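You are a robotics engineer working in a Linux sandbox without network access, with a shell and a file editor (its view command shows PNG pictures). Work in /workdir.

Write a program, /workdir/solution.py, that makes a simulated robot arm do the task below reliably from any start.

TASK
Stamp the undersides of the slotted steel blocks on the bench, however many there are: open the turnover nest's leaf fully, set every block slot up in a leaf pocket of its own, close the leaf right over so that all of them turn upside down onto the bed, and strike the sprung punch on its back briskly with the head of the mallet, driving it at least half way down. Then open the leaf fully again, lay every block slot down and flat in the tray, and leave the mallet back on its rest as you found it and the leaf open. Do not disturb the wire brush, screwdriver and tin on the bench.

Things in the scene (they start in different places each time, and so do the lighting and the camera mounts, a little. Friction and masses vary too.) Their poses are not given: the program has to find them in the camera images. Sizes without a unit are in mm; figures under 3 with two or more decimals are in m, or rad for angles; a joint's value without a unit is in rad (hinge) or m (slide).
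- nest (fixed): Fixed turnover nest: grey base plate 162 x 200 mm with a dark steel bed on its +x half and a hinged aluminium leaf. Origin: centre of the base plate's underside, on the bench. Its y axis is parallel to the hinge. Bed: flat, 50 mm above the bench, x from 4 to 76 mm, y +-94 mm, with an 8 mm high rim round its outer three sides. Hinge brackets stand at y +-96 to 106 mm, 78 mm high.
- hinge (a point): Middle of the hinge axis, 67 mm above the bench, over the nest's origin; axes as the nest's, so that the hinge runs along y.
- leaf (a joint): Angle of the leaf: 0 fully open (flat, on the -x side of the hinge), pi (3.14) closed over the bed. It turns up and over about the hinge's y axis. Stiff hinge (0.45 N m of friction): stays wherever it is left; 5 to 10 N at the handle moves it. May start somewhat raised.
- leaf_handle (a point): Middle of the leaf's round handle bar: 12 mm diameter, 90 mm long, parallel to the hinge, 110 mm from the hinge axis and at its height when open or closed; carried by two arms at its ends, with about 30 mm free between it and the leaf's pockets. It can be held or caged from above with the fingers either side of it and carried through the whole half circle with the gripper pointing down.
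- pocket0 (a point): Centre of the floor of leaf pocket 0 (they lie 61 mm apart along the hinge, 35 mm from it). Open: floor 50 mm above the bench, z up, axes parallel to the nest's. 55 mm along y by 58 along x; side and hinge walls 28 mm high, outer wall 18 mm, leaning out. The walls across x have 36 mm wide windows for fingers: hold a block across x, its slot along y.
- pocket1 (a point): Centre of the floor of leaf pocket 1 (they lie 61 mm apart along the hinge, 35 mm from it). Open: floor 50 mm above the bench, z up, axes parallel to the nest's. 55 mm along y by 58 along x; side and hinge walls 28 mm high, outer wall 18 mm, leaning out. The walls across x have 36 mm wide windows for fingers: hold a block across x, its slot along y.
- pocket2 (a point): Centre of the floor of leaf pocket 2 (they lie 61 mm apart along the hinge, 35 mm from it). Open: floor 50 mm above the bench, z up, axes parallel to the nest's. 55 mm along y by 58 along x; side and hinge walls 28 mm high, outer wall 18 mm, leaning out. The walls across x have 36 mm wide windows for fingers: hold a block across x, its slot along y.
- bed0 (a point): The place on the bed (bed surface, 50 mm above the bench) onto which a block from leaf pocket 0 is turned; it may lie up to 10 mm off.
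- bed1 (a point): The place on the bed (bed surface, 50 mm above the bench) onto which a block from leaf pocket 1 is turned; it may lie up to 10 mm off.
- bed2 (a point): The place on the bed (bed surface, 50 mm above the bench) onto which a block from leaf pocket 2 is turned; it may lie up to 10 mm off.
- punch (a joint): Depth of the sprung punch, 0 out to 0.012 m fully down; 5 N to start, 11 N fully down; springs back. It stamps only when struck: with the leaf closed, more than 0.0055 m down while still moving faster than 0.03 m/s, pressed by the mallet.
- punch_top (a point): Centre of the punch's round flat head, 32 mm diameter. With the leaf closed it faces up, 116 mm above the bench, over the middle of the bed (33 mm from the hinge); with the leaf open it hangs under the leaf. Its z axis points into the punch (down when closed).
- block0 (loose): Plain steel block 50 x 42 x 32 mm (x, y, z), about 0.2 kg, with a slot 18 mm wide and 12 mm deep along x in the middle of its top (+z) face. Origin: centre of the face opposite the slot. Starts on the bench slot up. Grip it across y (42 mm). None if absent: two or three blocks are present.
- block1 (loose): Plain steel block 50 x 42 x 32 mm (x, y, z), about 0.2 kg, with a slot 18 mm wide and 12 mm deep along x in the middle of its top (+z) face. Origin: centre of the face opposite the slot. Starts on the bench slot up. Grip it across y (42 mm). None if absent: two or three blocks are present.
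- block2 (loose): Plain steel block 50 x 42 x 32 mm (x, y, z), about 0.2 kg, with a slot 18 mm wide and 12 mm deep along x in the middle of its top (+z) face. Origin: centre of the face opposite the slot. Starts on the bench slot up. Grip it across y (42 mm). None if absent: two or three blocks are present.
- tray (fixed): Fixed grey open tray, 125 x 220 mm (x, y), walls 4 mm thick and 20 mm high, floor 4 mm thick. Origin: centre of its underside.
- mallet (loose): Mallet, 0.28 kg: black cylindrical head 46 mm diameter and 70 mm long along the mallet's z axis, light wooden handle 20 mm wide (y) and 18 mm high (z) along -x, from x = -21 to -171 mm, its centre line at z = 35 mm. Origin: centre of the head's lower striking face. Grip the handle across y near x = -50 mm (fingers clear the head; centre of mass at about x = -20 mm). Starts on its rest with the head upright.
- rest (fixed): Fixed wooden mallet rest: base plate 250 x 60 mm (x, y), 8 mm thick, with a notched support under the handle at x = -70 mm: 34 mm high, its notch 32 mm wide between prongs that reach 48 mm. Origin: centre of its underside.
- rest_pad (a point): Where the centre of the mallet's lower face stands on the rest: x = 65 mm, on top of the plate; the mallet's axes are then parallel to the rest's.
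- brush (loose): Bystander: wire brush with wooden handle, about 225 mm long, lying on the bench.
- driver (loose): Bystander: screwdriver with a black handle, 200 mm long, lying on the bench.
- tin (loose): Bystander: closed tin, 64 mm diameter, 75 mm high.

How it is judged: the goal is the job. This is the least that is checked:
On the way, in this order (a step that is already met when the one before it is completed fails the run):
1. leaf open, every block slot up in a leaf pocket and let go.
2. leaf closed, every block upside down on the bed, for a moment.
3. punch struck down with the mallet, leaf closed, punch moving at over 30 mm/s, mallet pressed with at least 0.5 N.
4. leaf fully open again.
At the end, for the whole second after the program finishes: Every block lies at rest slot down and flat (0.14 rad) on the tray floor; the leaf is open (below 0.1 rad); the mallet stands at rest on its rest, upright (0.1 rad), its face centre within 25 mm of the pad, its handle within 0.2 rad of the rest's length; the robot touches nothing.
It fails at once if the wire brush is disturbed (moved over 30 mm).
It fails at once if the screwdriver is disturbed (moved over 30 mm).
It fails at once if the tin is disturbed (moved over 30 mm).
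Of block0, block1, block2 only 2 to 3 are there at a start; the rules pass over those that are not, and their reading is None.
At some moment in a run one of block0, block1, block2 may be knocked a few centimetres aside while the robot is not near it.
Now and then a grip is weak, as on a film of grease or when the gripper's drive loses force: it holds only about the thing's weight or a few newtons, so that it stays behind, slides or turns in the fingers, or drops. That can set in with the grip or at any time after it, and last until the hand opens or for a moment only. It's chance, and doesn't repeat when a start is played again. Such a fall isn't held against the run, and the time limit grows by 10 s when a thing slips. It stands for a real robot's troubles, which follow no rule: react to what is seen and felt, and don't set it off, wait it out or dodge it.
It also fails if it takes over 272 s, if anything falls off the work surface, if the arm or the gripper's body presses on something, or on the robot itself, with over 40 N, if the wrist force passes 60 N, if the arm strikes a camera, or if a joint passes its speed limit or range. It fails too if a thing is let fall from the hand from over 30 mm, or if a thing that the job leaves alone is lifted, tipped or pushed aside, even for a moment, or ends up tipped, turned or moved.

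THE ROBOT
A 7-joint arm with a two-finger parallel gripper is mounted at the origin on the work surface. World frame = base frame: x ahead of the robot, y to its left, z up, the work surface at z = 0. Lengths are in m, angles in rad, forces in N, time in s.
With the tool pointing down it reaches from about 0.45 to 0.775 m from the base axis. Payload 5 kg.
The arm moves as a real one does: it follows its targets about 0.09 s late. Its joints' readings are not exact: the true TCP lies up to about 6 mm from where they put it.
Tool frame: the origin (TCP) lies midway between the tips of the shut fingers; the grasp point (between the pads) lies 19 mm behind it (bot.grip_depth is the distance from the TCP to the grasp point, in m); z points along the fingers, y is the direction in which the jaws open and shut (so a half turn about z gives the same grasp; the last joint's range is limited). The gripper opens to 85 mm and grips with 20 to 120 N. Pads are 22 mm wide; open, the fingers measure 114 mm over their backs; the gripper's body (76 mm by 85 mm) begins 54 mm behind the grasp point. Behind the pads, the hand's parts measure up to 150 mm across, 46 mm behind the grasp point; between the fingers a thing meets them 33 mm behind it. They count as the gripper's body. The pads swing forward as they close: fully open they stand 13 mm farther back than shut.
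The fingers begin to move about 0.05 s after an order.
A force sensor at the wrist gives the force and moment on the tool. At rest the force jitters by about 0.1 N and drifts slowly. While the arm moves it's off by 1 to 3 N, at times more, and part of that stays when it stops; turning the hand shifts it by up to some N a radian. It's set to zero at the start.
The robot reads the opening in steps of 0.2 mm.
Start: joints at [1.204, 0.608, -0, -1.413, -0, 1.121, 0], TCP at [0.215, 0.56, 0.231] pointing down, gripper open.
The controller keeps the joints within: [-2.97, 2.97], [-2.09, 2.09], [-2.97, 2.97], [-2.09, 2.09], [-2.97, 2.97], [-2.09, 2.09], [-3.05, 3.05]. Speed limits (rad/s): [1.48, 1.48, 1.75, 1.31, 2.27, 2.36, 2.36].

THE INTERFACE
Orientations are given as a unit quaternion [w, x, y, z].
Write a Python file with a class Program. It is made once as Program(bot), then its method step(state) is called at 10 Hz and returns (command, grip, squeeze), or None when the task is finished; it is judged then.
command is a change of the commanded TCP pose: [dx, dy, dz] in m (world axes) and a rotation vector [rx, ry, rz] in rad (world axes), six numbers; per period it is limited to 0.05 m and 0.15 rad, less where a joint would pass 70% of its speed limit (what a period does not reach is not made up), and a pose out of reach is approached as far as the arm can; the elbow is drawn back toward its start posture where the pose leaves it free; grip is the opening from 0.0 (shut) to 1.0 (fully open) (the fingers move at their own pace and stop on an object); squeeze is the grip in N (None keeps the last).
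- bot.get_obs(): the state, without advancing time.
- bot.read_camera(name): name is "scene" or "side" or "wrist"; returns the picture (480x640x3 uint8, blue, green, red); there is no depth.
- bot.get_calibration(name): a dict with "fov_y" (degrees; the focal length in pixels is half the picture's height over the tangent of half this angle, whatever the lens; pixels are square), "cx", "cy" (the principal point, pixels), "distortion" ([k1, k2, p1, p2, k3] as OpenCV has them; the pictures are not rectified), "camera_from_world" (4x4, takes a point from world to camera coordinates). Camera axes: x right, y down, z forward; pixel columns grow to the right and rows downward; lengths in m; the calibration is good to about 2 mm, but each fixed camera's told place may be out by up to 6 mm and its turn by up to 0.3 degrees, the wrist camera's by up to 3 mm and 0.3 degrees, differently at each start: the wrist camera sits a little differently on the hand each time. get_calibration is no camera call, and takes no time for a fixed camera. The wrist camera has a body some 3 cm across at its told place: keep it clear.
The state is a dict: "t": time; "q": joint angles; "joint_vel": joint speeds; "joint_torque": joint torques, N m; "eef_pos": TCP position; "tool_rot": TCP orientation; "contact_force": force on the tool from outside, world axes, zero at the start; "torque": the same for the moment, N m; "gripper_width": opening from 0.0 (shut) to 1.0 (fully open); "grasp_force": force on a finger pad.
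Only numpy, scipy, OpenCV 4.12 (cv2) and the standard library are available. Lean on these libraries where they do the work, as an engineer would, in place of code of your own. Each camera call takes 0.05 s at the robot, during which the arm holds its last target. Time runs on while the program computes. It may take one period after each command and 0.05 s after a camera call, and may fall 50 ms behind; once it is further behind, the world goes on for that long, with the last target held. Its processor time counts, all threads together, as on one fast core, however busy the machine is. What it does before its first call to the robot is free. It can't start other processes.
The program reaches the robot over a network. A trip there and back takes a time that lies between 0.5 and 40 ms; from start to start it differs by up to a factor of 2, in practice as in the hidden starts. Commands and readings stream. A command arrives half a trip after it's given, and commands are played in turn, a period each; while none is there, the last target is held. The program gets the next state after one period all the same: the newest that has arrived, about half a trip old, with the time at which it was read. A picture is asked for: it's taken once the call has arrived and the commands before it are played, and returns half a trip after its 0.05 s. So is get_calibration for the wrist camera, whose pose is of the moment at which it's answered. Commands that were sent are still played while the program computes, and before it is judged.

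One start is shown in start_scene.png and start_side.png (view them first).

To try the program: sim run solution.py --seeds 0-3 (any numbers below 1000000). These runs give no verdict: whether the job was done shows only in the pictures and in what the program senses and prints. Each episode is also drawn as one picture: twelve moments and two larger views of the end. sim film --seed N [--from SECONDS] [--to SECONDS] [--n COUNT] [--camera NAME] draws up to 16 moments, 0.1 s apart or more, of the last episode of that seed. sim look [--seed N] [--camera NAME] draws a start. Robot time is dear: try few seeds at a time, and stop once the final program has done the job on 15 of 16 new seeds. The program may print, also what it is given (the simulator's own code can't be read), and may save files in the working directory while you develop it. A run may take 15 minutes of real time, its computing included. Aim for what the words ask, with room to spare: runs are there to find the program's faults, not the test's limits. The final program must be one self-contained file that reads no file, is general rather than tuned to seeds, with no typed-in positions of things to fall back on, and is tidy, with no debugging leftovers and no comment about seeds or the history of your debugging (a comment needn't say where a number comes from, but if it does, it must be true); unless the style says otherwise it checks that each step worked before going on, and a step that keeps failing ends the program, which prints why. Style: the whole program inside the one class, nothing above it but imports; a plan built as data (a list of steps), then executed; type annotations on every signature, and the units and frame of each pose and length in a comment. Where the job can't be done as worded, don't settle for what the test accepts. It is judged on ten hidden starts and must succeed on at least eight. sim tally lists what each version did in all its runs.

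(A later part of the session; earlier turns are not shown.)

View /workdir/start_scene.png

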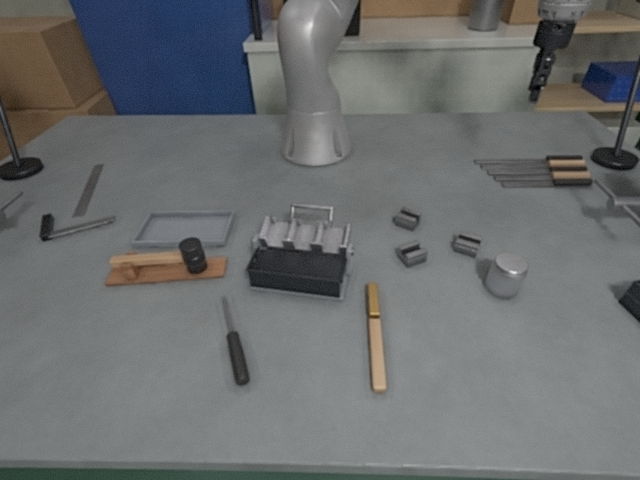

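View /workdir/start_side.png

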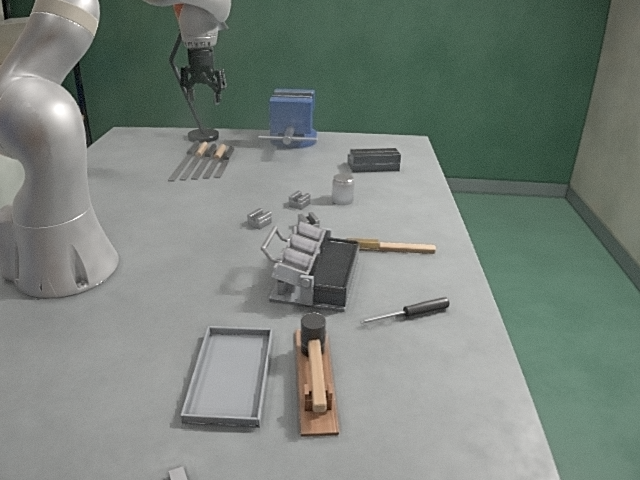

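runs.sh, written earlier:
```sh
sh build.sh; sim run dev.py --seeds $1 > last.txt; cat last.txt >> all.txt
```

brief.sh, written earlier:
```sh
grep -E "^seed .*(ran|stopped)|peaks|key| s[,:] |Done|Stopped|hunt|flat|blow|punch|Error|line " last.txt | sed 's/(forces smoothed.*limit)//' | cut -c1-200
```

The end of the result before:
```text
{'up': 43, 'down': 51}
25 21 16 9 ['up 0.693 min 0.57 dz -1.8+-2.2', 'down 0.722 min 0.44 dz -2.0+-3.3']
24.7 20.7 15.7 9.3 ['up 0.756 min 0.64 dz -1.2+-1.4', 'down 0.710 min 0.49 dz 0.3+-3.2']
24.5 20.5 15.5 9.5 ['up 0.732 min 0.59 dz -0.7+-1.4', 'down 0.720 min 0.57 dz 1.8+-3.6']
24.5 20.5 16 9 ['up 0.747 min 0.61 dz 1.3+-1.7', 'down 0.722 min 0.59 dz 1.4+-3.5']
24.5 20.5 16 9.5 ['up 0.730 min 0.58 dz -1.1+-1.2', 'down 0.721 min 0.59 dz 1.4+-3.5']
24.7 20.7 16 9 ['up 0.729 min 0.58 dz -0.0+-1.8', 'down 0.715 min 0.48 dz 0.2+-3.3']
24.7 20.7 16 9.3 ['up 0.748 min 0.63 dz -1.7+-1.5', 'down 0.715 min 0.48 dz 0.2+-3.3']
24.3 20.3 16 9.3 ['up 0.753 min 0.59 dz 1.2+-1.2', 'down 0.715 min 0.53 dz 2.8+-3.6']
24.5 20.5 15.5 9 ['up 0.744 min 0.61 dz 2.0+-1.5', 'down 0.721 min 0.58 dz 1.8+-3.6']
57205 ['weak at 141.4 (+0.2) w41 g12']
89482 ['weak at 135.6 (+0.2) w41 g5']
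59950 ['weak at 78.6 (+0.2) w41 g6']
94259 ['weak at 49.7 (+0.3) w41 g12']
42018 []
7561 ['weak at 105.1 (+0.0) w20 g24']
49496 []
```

```bash
cd /workdir; python3 - <<'E'
from ed import *
sub('b_models.py','''        block = self.make_shape(4, [(-25, 25, -21, 21, -16, 4),
                                    *[(-25, 25, 9 * s, 21 * s, 4, 16) for s in sides]])''','''        block = self.make_shape(4, [  # a little undersize, as its edges are chamfered
            (-24.5, 24.5, -20.5, 20.5, -15.8, 4),
            *[(-24.5, 24.5, 9.2 * s, 20.5 * s, 4, 15.8) for s in sides]])''')
f='c_vision.py'
sub(f,"axes: np.ndarray = np.eye(3)) -> Thing:","about: Optional[np.ndarray] = None) -> Thing:")
sub(f,'''        spread: how far it may be off along (m) and about (rad) the three `axes` (columns, world)
        and in the leaf angle (rad); 0 holds that coordinate.''','''        spread: how far it may be off along (m) and around (rad) the axes of the world pose
        `about` (by default the world's axes at the thing's origin) and in the leaf angle (rad);
        0 holds that coordinate.''')
sub(f,"        first, total = thing, np.zeros(7)\n","        first, total = thing, np.zeros(7)\n        about = self.frame(thing.pose[:3, 3]) if about is None else about\n        axes = about[:3, :3]\n")
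sub(f,"np.c_[pull @ axes, np.cross(points - thing.pose[:3, 3], pull) @ axes, swing]","np.c_[pull @ axes, np.cross(points - about[:3, 3], pull) @ axes, swing]")
between(f,"            pose = self.frame(first.pose","            thing = replace(first",'''            pose = about @ self.frame(total[:3], total[3:6]) @ np.linalg.inv(about) @ first.pose
''')
f='e_task.py'
between(f,"    def see_load","    def hand_for",'''    def see_load(self) -> None:
        """Measures how the carried thing sits in the hand.

        It can slide toward the tips and turn between the pads. One picture hardly tells a shift
        across the pads from a slide, so that is believed only if it fits clearly better.
        """
        view, tool = self.look(), self.tool()
        pads = tool @ self.frame((0, 0, -0.012))
        expected = replace(self.load.thing, pose=tool @ self.load.in_hand)
        fits = []
        for slips in ([(0, 0)], itertools.product((0, 0.007, 0.014), np.arange(-0.9, 1, 0.15))):
            for slide, turn in slips:
                slip = pads @ self.frame((0, 0, slide), (0, turn, 0)) @ np.linalg.inv(pads)
                fits.append(self.fit(replace(expected, pose=slip @ expected.pose), [view],
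                                     (0, 0.001, 0.003, 0, 0.05, 0, 0), (12, 7, 4, 2), about=pads))
            seen = self.ranked(fits)[0]
            shifted = self.fit(seen, [view], (0.003, 0.001, 0.003, 0, 0.05, 0, 0), (12, 7, 4, 2),
                               about=pads)
            self.note("held", [seen, shifted, expected])
            seen = shifted if shifted.score > seen.score + 0.15 else seen
            if seen.score > self.SEEN:
                break
        if seen.score < self.SEEN - 0.1:
            raise self.Fault("the thing in the hand can't be made out")
        self.load.in_hand = np.linalg.inv(tool) @ seen.pose

''')
between(f,"            stride = min(stride","            angle += sense",'''            creep_from = 0.38 if sense > 0 else 0.1  # rad left at which it may meet something
            stride = min(stride + 0.015, np.interp(left, (0.03, 0.09, creep_from, creep_from + 0.17),
                                                   (0.0055, 0.018, 0.018, 0.06)))
''')
sub(f,'''        self.free_spot = self.find_free_spot(views)
        yield from self.find_nest()
''','''        self.free_spot = self.find_free_spot(views)
        yield from self.find_nest()
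        bench = self.nest.pose[2, 3]  # the nest's size tells best how high the bench appears
        for thing, height in ((self.tray, 0), (self.rest, 0.008), *((b, 0.016) for b in self.blocks)):
            thing.pose[2, 3] = bench + height
''')
sub(f,"self.has_room(fit, others, 0.004)","self.has_room(fit, others, 0.006)")
sub('g_mallet.py',"[view], self.SETTLE,\n                                     (7, 4, 2, 2))","[view], self.SLIDE, (7, 4, 2, 2))\n                           ")
E
cat >> devtail.py <<'E'
INJECT=None
try: exec(open('inject.txt').read())
except FileNotFoundError: pass
if INJECT:
    _Dev=Program
    class Program(_Dev):
        def make_plan(s):
            p=super().make_plan(); return [x for x in p if KEEP(x.name)]
        def step(s,st):
            r=super().step(st)
            if r is None: return r
            if s.load and s.held_width and INJECT:
                loc=s.local(s.nest,s.load.thing)[:3,3]; tr=s.local(s.tray,s.load.thing)[:3,3]
                if INJECT[0](s,loc,tr): INJECT.pop(0); s.inj=2; print(f"{st['t']:.1f} s: INJECT at",np.round(loc,3))
            if getattr(s,'inj',0)>0:
                s.inj-=1; return r[0],r[1]*0+(s.width()+0.003)/0.085,r[2]
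            return r
E
cat > inject.txt <<'E'
up=lambda s: s.target[2,3]>0.108
INJECT=[lambda s,l,t: up(s) and l[1]<0.06, lambda s,l,t: up(s) and 0.1<l[1]<0.125 and s.load.source[2,3]<.03, lambda s,l,t: up(s) and 0.12<l[1]<0.22 and s.load.source[2,3]<.03 and s.load.thing is s.blocks[-1]]
KEEP=lambda n: n=='open the leaf' or 'pocket' in n
E
sed -i 's/|Done|/|INJECT|Done|/' brief.sh; sh runs.sh 7,9; sh brief.sh; grep -E " (touch|held)" last.txt | cut -c1-210
```

```text
seed 7: stopped at 32.75 s: the force at the wrist passed 60 N (32.75 s, 4.47 s of it while the program computed)
  peaks : {'wrist_N': 68.02, 'joint_speed': 0.54}
    key 68646
    24.9 s: INJECT at [-0.035  0.039  0.12 ]
    25 s, 'set block 0 in its pocket': the thing slipped out of the fingers.
    30.6 #12 hunt | [558.4, 34.4, 74.2] y1.47 up[0.01, -0.01, -1.0] a0.000 s0.41 | [553.4, 34.9, 77.0] y1.46 up[0.0, 1.0, 0.03] a0.000 s0.37 | [486.0, 63.3, 22.3] y1.50 up[-0.05, 1.0, 0.04] a0.000 s0.
    30.6 #12 flat | [558.3, 34.5, 74.5] y1.48 up[0.0, 0.0, -1.0] a0.000 s0.41
    33 s, 'set block 0 in its pocket': the hand ran into something.
seed 9: stopped at 51.23 s: the force at the wrist passed 60 N (51.23 s, 6.9 s of it while the program computed)
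  peaks : {'wrist_N': 61.12, 'joint_speed': 0.55}
    key 76896
    25.6 s: INJECT at [-0.022  0.043  0.12 ]
    26 s, 'set block 0 in its pocket': the thing slipped out of the fingers.
    31.4 #12 hunt | [556.5, -51.9, 71.1] y-3.06 up[0.06, 0.97, -0.24] a0.000 s0.44 | [562.5, 1.3, 92.7] y-3.00 up[-0.05, -0.05, -1.0] a0.000 s0.41 | [568.6, -74.4, 30.6] y-3.04 up[0.08, 1.0, 0.01] a0.
    31.4 #12 flat | [556.1, -49.7, 75.4] y-3.04 up[0.0, 1.0, -0.0] a0.000 s0.16
    35 s, 'set block 0 in its pocket': the fingers shut to 0 mm, not to 50 mm.
    40.2 #16 hunt | [569.2, -74.6, 29.4] y-3.03 up[0.06, 1.0, 0.01] a0.000 s0.57 | [566.9, -3.1, 71.6] y1.72 up[-0.0, 1.0, -0.07] a0.000 s0.34 | [566.5, 3.5, 73.8] y1.82 up[-1.0, 0.04, -0.01] a0.000 s
    40.2 #16 flat | [568.0, -74.7, 29.4] y-3.06 up[-0.0, 1.0, 0.0] a0.000 s0.22
    40 s, 'set block 0 in its pocket': there is no room for the fingers.
    46.0 #20 hunt | [563.2, -1.1, 64.3] y-1.45 up[-0.01, -0.06, -1.0] a0.000 s0.44 | [549.4, -3.5, 62.5] y-1.45 up[0.06, -0.03, -1.0] a0.000 s0.43 | [563.5, -0.3, 96.5] y-3.02 up[-0.03, -0.05, -1.0] a
    46.0 #20 flat | [562.9, -1.4, 63.8] y-1.46 up[0.0, 0.0, -1.0] a0.000 s0.42
    50 s, 'set block 0 in its pocket': the grip doesn't hold.
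    51 s, while putting it back: the hand ran into something.
    23.5 #8 held | [569.4, 251.2, 30.4] y1.92 up[-0.02, 0.0, 1.0] a0.000 s0.48 | [569.0, 252.8, 32.8] y1.92 up a0.000 s0.57 | [569.4, 251.3, 29.7] y1.92 up a0.000 s0.80
    24.2 #8 held | [567.2, 257.6, 31.0] y0.97 up a0.000 s0.52 | [567.6, 258.3, 32.1] y0.97 up a0.000 s0.55 | [567.4, 257.6, 29.6] y0.97 up a0.000 s0.84
    50.1 #21 held | [561.6, -1.4, 73.2] y-1.46 up[-0.02, 0.0, -1.0] a0.000 s0.36 | [561.6, -5.6, 67.2] y-1.46 up[0.04, 0.0, -1.0] a0.000 s0.49 | [562.8, -1.4, 75.7] y-1.46 up[-0.0, 0.0, -1.0] a0.000 s0.42
    50.1 #21 held | [564.4, -7.2, 65.0] y-1.46 up[0.86, 0.0, -0.52] a0.000 s0.51 | [564.5, -7.1, 65.3] y-1.46 up[0.86, 0.0, -0.52] a0.000 s0.50 | [562.8, -1.4, 75.7] y-1.46 up[-0.0, 0.0, -1.0] a0.000 s0.42
```

```bash
cd /workdir; python3 ov.py 68646 10,11,12 1; cp pics/t.png pics/t2.png; python3 ov.py 76896 10,11,12,14,15,16 1;  python3 -c "
import cv2,numpy as np
cv2.imwrite('pics/t.png',np.vstack([cv2.imread('pics/t2.png'),cv2.imread('pics/t.png')]))"
```

View /workdir/pics/t.png

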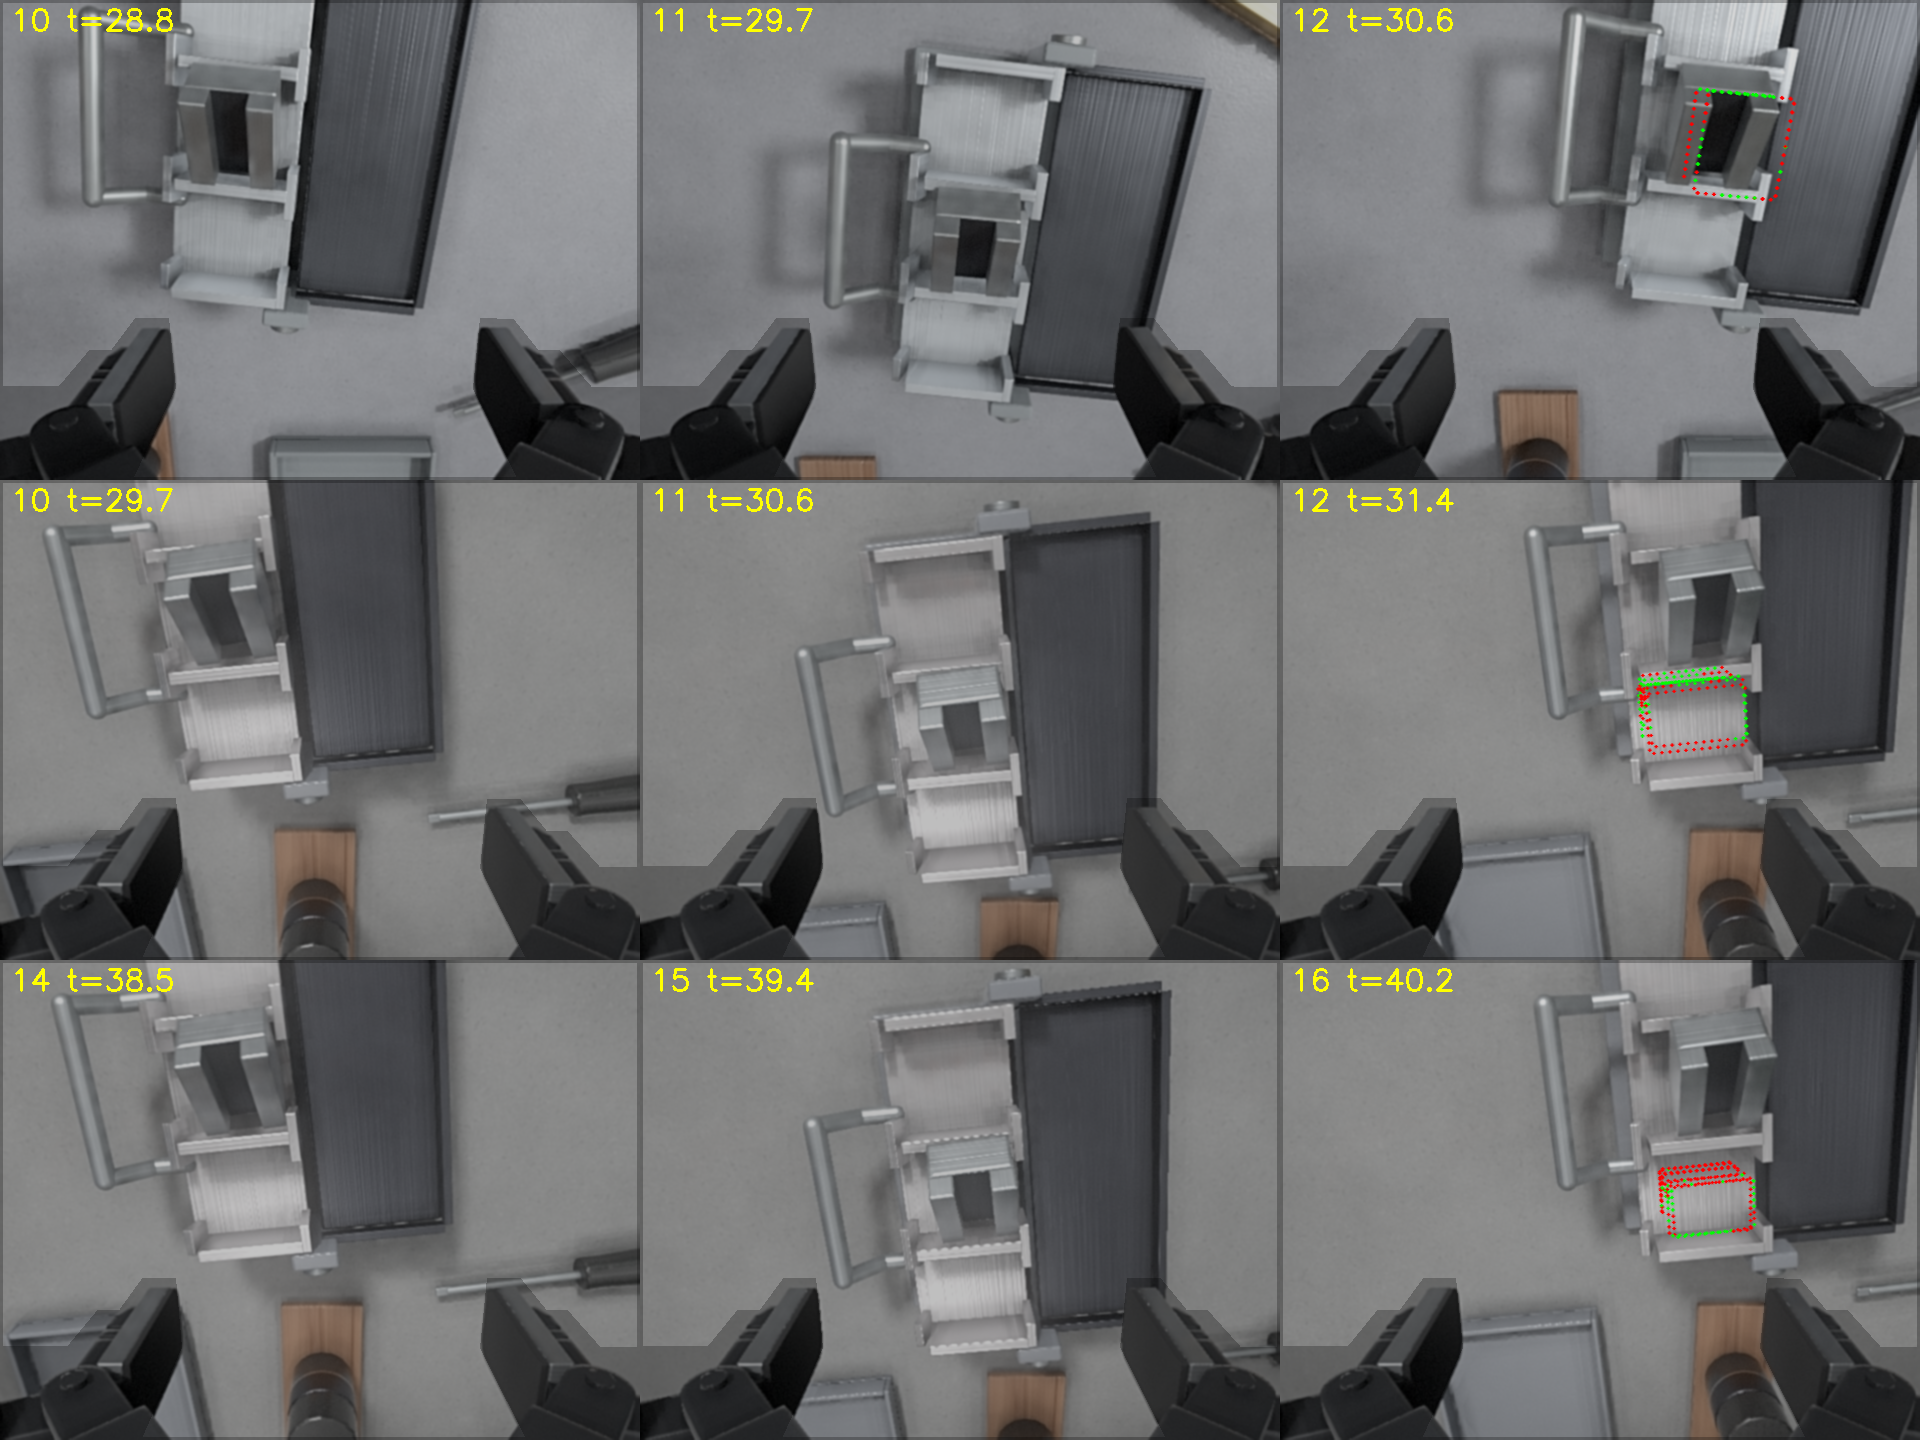

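```bash
cd /workdir; python3 - <<'E'
from ed import *
f='b_models.py'
between(f,"    def clearance(","    def hand_clearance",'''    def clearance(self, points: np.ndarray, things: Sequence[Thing]) -> np.ndarray:
        """Distance (m) from each world point to the bench and the things; negative inside them."""
        least = points[:, 2] - self.nest.pose[2, 3]
        for shape, pose in itertools.chain(*map(self.parts, things)):
            local = np.ascontiguousarray(self.apply(np.linalg.inv(pose), points).T)
            for low, high in shape.boxes[..., None]:
                least = np.minimum(least, np.maximum(low - local, local - high).max(0))
        return least

''')
sub(f,"        return min(self.clearance(points, things), points[:, 2].min() - self.nest.pose[2, 3])","        return float(self.clearance(points, things).min())")
sub('e_task.py',"        return min(self.clearance(points, others), points[:, 2].min() - self.nest.pose[2, 3]) > -slack","        return bool(self.clearance(points, others).min() > -slack)")
f='c_vision.py'
sub(f,"        total, count = 0.0, 0\n        for view in views:\n","        total, count, facing = 0.0, 0, 0\n        for view in views:\n            facing += int(self.sample(view.clear, self.project(view.matrix, thing.pose[None, None, :3, 3]))[0, 0])\n")
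sub(f,"max(count, 0.25 * sum(","max(count, 0.25 * max(facing, 1) * sum(")
sub(f,'''        angles = np.arange(16, dtype=np.float32) * np.float32(2 * np.pi / 16)
''','''        return self.by_direction(field)

    @staticmethod
    def by_direction(field: np.ndarray) -> np.ndarray:
        """An edge field as 16 maps of the support for one direction of the normal each."""
        angles = np.arange(16, dtype=np.float32) * np.float32(2 * np.pi / 16)
''')
sub(f,"    def plan_field(",'''    def search_tilted(self, last: Thing, views: Sequence[View], turns: Sequence[np.ndarray],
                      others: Sequence[Thing]) -> list[Thing]:
        """For each of the `turns` (world rotation vectors, rad) of a thing's `last` pose, the
        place near it, on or leaning against something, where the pictures support it best."""
        shrink, pad = 3, 150  # pixels per cell; cells round the picture
        offsets = np.arange(-0.075, 0.076, 0.003)  # world, m
        grid = np.stack(np.meshgrid(last.pose[0, 3] + offsets, last.pose[1, 3] + offsets,
                                    np.arange(0.004, 0.125, 0.004)), axis=-1).reshape(-1, 3)
        lowest = np.abs(last.shapes[0].boxes[:, 0, 2]).max() if last.shapes is self.models["block"] else 0
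        room = self.clearance(grid, others)
        grid = grid[(room > lowest - 0.004) & (room < lowest + 0.02)]
        centre, prepared = grid.mean(0), []
        for view in views:
            field = cv2.resize(view.field * view.clear[..., None], None, fx=1 / shrink,
                               fy=1 / shrink, interpolation=cv2.INTER_AREA)
            maps = self.by_direction(np.pad(cv2.GaussianBlur(field, (0, 0), 0.7),
                                            ((pad, pad), (pad, pad), (0, 0))))
            cells = np.clip(self.project(view.matrix, grid) // shrink, 0, field.shape[1::-1])
            low, cells = cells.min(0).astype(int), (cells - cells.min(0)).astype(int)
            size = cells.max(0) + 1
            prepared.append((view._replace(clear=np.ones_like(view.clear)), maps, low + pad, size,
                             cells[:, 1] * size[0] + cells[:, 0]))
        places = []
        for turn in turns:
            pose = self.frame(centre, turn)
            pose[:3, :3] = pose[:3, :3] @ last.pose[:3, :3]
            votes = np.zeros(len(grid), np.float32)
            for view, maps, low, (width, height), index in prepared:
                _, pixels, normals, _ = self.visible_edges(replace(last, pose=pose), view)
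                shifts = np.round((pixels - self.project(view.matrix, centre)) / shrink)
                bins = np.round(np.arctan2(normals[:, 1], normals[:, 0]) * 16 / np.pi) % 16
                tally = np.zeros((height, width), np.float32)
                for (x, y), k in zip(np.clip(shifts[::2], 1 - pad, pad - 1).astype(int) + low,
                                     bins[::2].astype(int)):
                    tally += maps[k, y:y + height, x:x + width]
                votes += tally.ravel()[index] - 0.3 * len(bins) / 2
            pose[:3, 3] = grid[votes.argmax()]
            places.append(replace(last, pose=pose, evidence=float(votes.max())))
        return self.ranked(places)

    def plan_field(''')
E
cat > t5.py <<'E'
from off import *
def load(key,k):
    shots,log,notes=pickle.load(open(f'data/r_{key}.pkl','rb')); P=mk(); P.mount_error=shots[k][4]
    g=lambda name,m: [P.Thing(P.models[m],t[0][0],t[0][1]) for kk,n,t in notes if n==name and kk<=k][-1]
    P.nest=g('nest','nest'); P.tray=g('tray','tray'); P.rest=g('rest','rest'); P.tin=g('tin','tin')
    vs=[view(P,shots[i]) for i in (k-2,k-1,k)]
    c=(shots[k-2][3]['eef_pos']+shots[k][3]['eef_pos'])/2
    return P,vs,c
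if __name__=='__main__':
  ims=[]
  for key,k in (('68646',12),('76896',12)):
    P,vs,c=load(key,k); last=P.Thing(P.models['block'],P.frame(c,(0,0,P.yaw_of(P.nest.pose)+1.57)))
    st=.26; turns=[(Ro.from_rotvec((a,b,0))*Ro.from_rotvec((0,0,y))).as_rotvec() for a in np.arange(-6,7)*st for b in np.arange(-6,7)*st if np.hypot(a,b)<1.6 for y in (-st,0,st)]
    oth=[P.nest,P.tray,P.rest]
    t=time.time(); pl=P.search_tilted(last,vs,turns,oth); print(len(turns),time.time()-t); t=time.time()
    fs=[P.fit(p,vs,P.TUMBLE,(7,4,3,2),oth) for p in pl[:30]]; print(time.time()-t)
    for p,f in zip(pl,fs): print(round(p.evidence,1),p.pose[:3,3],p.pose[2,:3],'->',round(f.evidence),round(f.score,2),f.pose[:3,3],f.pose[2,:3])
    b=P.ranked(fs)[0]; ims.append(np.hstack([draw(P,v,[b],2,oth)[:640,300:940] for v in vs]))
  cv2.imwrite('pics/t.png',np.vstack(ims))
E
OMP_NUM_THREADS=1 python3 t5.py
```

View /workdir/pics/t.png

```text
363 0.508453369140625
0.43544745445251465
18.8 [0.484  0.0669 0.048 ] [-0.3246 -0.9142  0.2426] -> -19 0.18 [0.4847 0.0649 0.0455] [-0.3242 -0.9198  0.221 ]
15.5 [0.49   0.0669 0.056 ] [-0.304  -0.9526 -0.0107] -> -25 0.17 [0.4912 0.0656 0.0587] [-0.3348 -0.9423  0.001 ]
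14.5 [0.49   0.0669 0.052 ] [-0.2095  0.9778 -0.0107] -> 2 0.31 [0.4919 0.0633 0.0575] [-0.2813  0.9581 -0.0537]
14.2 [0.49   0.0669 0.044 ] [-0.1433 -0.9896  0.0108] -> -13 0.2 [0.4921 0.0671 0.0423] [-0.1212 -0.9917 -0.0436]
10.9 [0.493  0.0669 0.06  ] [-0.0489 -0.9987 -0.0107] -> 11 0.37 [0.4931 0.0672 0.0576] [-0.0384 -0.9986  0.0376]
8.6 [0.49   0.0669 0.064 ] [-0.0787 -0.9669  0.2426] -> 14 0.38 [0.49   0.0658 0.0586] [-0.1321 -0.9619  0.2395]
8.2 [0.487  0.0669 0.048 ] [-0.1381 -0.9536  0.2675] -> -9 0.25 [0.4902 0.0639 0.0516] [-0.311  -0.9253  0.217 ]
4.8 [0.49   0.0669 0.04  ] [-0.116   0.9932  0.0108] -> -17 0.2 [0.4912 0.0663 0.0371] [-0.122   0.9916  0.0433]
3.8 [0.493  0.0639 0.06  ] [ 0.2095 -0.9778 -0.0107] -> 7 0.34 [0.4943 0.0645 0.0628] [ 0.1427 -0.9891 -0.0368]
3.5 [0.49   0.0639 0.068 ] [ 0.1726 -0.9547  0.2426] -> 4 0.32 [0.4918 0.0645 0.0706] [ 0.0846 -0.9834  0.1604]
2.8 [0.49   0.0639 0.056 ] [ 0.116  -0.9932  0.0108] -> -6 0.27 [0.4932 0.0646 0.0609] [ 0.1434 -0.9885 -0.0471]
2.5 [0.49   0.0669 0.044 ] [-0.3674  0.93    0.0108] -> -35 0.13 [0.4913 0.0646 0.0423] [-0.4301  0.9021  0.034 ]
2.2 [0.487  0.0369 0.056 ] [ 0.3674 -0.93    0.0108] -> -23 0.2 [0.4883 0.0377 0.0596] [ 0.4337 -0.9001  0.0425]
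2.1 [0.496  0.0669 0.072 ] [-0.1117  0.9571  0.2675] -> -14 0.24 [0.4957 0.0669 0.0715] [-0.1356  0.9728  0.188 ]
1.9 [0.559  0.0339 0.088 ] [-0.354   0.8962  0.2675] -> -4 0.28 [0.5586 0.0344 0.0833] [-0.3582  0.8818  0.3069]
1.9 [0.49   0.0639 0.052 ] [ 0.0489  0.9987 -0.0107] -> 1 0.3 [0.4925 0.0652 0.0561] [ 0.0941  0.9946 -0.0434]
1.6 [0.493  0.0669 0.048 ] [-0.1726  0.9547  0.2426] -> -10 0.24 [0.4963 0.0661 0.0479] [-0.0664  0.9465  0.3157]
1.4 [0.484  0.0669 0.052 ] [-0.3329 -0.8126  0.4784] -> -18 0.22 [0.4847 0.066  0.053 ] [-0.355  -0.833   0.4243]
1.2 [0.49   0.0639 0.056 ] [0.1433 0.9896 0.0108] -> -14 0.24 [0.4935 0.0647 0.062 ] [0.1543 0.9844 0.0847]
-1.0 [0.481  0.0669 0.052 ] [-0.2574 -0.9513  0.1698] -> -24 0.17 [0.4814 0.0667 0.0506] [-0.2066 -0.9612  0.1827]
-1.7 [0.481  0.0369 0.048 ] [ 0.354  -0.8962  0.2675] -> -22 0.18 [0.4841 0.0352 0.0481] [ 0.3242 -0.9135  0.2457]
-2.4 [0.487  0.0639 0.052 ] [ 0.1117 -0.9571  0.2675] -> -4 0.28 [0.4884 0.0641 0.0525] [ 0.0911 -0.9737  0.2088]
-2.5 [0.487  0.0639 0.052 ] [ 0.5164 -0.187   0.8357] -> -50 0.14 [0.4881 0.0624 0.053 ] [ 0.4717 -0.2486  0.846 ]
-3.0 [0.559  0.0429 0.076 ] [0.9571 0.1117 0.2675] -> -17 0.2 [0.5589 0.0402 0.0745] [0.9462 0.1013 0.3073]
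-3.3 [0.493  0.0669 0.06  ] [-0.2819  0.223   0.9332] -> -28 0.19 [0.4922 0.0662 0.0543] [-0.1892  0.2578  0.9475]
-3.8 [0.559  0.0429 0.08  ] [0.0787 0.9669 0.2426] -> -7 0.26 [0.559  0.0434 0.0786] [0.0649 0.9672 0.2455]
-4.6 [0.49   0.0669 0.044 ] [-0.223  -0.2819  0.9332] -> -36 0.16 [0.4887 0.0675 0.0446] [-0.2012 -0.253   0.9463]
-5.2 [0.493  0.0669 0.076 ] [0.4935 0.0576 0.8678] -> -42 0.18 [0.4921 0.066  0.0739] [0.4599 0.0446 0.8868]
-5.3 [0.559  0.0519 0.072 ] [0.9932 0.116  0.0108] -> -9 0.24 [0.5596 0.0513 0.0756] [0.9862 0.0329 0.1621]
-5.5 [0.487  0.0609 0.036 ] [-0.2777  0.9606 -0.0107] -> -37 0.12 [0.4887 0.061  0.0363] [-0.2898  0.9565  0.0334]
363 0.4951484203338623
0.4041786193847656
2.7 [0.4926 0.0132 0.044 ] [-0.159  -0.957   0.2426] -> -5 0.28 [0.4969 0.017  0.0458] [-0.1285 -0.9827  0.1332]
2.6 [0.4956 0.0102 0.036 ] [-0.1956 -0.9806 -0.0107] -> -20 0.16 [0.4947 0.0106 0.0351] [-0.188  -0.9821  0.0086]
2.5 [0.4926 0.0072 0.052 ] [-0.3413 -0.9011  0.2675] -> -4 0.28 [0.4946 0.0079 0.0569] [-0.2632 -0.9194  0.2924]
-1.0 [ 0.4986 -0.0168  0.048 ] [ 0.0631 -0.998  -0.0107] -> -17 0.19 [ 0.4968 -0.0224  0.0323] [ 0.0699 -0.9976 -0.0014]
-1.8 [0.4956 0.0132 0.072 ] [-0.0982 -0.9585  0.2675] -> -17 0.21 [0.4972 0.0139 0.0739] [-0.1647 -0.9591  0.2304]
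-1.8 [0.5676 0.0012 0.072 ] [-0.0631  0.998  -0.0107] -> -5 0.27 [0.5667 0.0025 0.0741] [ 0.012   0.9969 -0.0772]
-2.1 [ 0.5706 -0.0078  0.024 ] [-0.3175  0.9482 -0.0107] -> -8 0.24 [ 0.5707 -0.0083  0.0244] [-0.2986  0.9511 -0.0796]
-2.4 [0.4956 0.0072 0.056 ] [-0.3542 -0.9351  0.0108] -> -33 0.11 [0.4969 0.007  0.058 ] [-0.3801 -0.925   0.    ]
-2.8 [0.5586 0.0042 0.076 ] [0.9657 0.0924 0.2426] -> -11 0.24 [0.5584 0.0039 0.0763] [0.9569 0.0683 0.2824]
-3.5 [ 0.5526 -0.0018  0.088 ] [-0.1019 -0.9947  0.0108] -> -10 0.24 [ 0.5533 -0.0038  0.0875] [-0.0865 -0.9962 -0.0106]
-3.5 [0.4896 0.0162 0.044 ] [ 0.0924 -0.9657  0.2426] -> -26 0.13 [0.4892 0.0166 0.042 ] [ 0.1358 -0.9532  0.27  ]
-4.8 [0.5586 0.0102 0.068 ] [ 0.998   0.0631 -0.0107] -> -7 0.25 [0.5586 0.0094 0.0727] [0.9986 0.0345 0.041 ]
-4.9 [0.4896 0.0102 0.052 ] [-0.3054 -0.8065  0.5062] -> -19 0.19 [0.4909 0.0109 0.0491] [-0.3492 -0.8502  0.394 ]
-5.3 [0.5526 0.0012 0.092 ] [-0.1573  0.9875  0.0108] -> -12 0.24 [ 0.5527 -0.0002  0.0878] [-0.2097  0.9765 -0.0492]
-5.4 [0.4896 0.0222 0.052 ] [0.9095 0.3375 0.2426] -> -10 0.24 [0.4907 0.0214 0.0479] [0.9459 0.2028 0.2532]
-6.1 [0.4956 0.0282 0.064 ] [0.9516 0.1516 0.2675] -> -36 0.08 [0.4958 0.0291 0.063 ] [0.952  0.0918 0.2921]
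-6.5 [0.5676 0.0072 0.076 ] [ 0.1956  0.9806 -0.0107] -> -5 0.27 [0.5664 0.006  0.0731] [ 0.1433  0.9873 -0.0693]
-6.6 [0.4956 0.0222 0.048 ] [ 0.9585 -0.0982  0.2675] -> -20 0.18 [0.4958 0.0213 0.0458] [ 0.9609 -0.1037  0.2567]
-6.6 [0.5646 0.0072 0.08  ] [ 0.957  -0.159   0.2426] -> -6 0.27 [0.5637 0.0053 0.078 ] [ 0.9523 -0.1339  0.2743]
-7.0 [0.5436 0.0132 0.088 ] [0.9875 0.1573 0.0108] -> -14 0.21 [0.5436 0.0145 0.0849] [ 0.9873  0.1589 -0.005 ]
-7.1 [0.5736 0.0012 0.076 ] [-0.0924  0.9657  0.2426] -> -7 0.27 [0.572  0.0032 0.0816] [-0.0566  0.9699  0.237 ]
-7.2 [ 0.5736 -0.0018  0.08  ] [-0.3375  0.9095  0.2426] -> -7 0.27 [0.5727 0.     0.0808] [-0.2271  0.9464  0.2295]
-7.7 [0.4956 0.0072 0.072 ] [ 0.1516 -0.9516  0.2675] -> -1 0.29 [0.4973 0.0092 0.074 ] [ 0.0367 -0.9722  0.2314]
-8.1 [ 0.4986 -0.0138  0.048 ] [ 0.3175 -0.9482 -0.0107] -> -33 0.11 [ 0.4985 -0.0153  0.0464] [ 0.3137 -0.9493 -0.0226]
-8.3 [ 0.4956 -0.0138  0.052 ] [ 0.3375 -0.9095  0.2426] -> -25 0.18 [ 0.4993 -0.0133  0.0537] [ 0.3732 -0.9139  0.1599]
-8.9 [ 0.5646 -0.0018  0.068 ] [-0.998  -0.0631 -0.0107] -> 8 0.35 [ 0.5638 -0.0003  0.074 ] [-0.9882 -0.1224  0.0923]
-9.0 [0.5706 0.0012 0.092 ] [-0.1516  0.9516  0.2675] -> -24 0.2 [0.5702 0.0008 0.0904] [-0.195   0.9492  0.2468]
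-9.5 [0.5616 0.0042 0.072 ] [0.9853 0.0182 0.1698] -> -12 0.22 [0.5607 0.0028 0.0748] [ 0.9878 -0.0079  0.1558]
-9.7 [ 0.4956 -0.0138  0.036 ] [ 0.1573 -0.9875  0.0108] -> -28 0.13 [ 0.4972 -0.0162  0.0346] [ 0.149  -0.9855 -0.0809]
-9.7 [ 0.5736 -0.0708  0.028 ] [ 0.8579 -0.0878  0.5062] -> -17 0.17 [ 0.5722 -0.0702  0.0268] [0.9279 0.064  0.3672]
```

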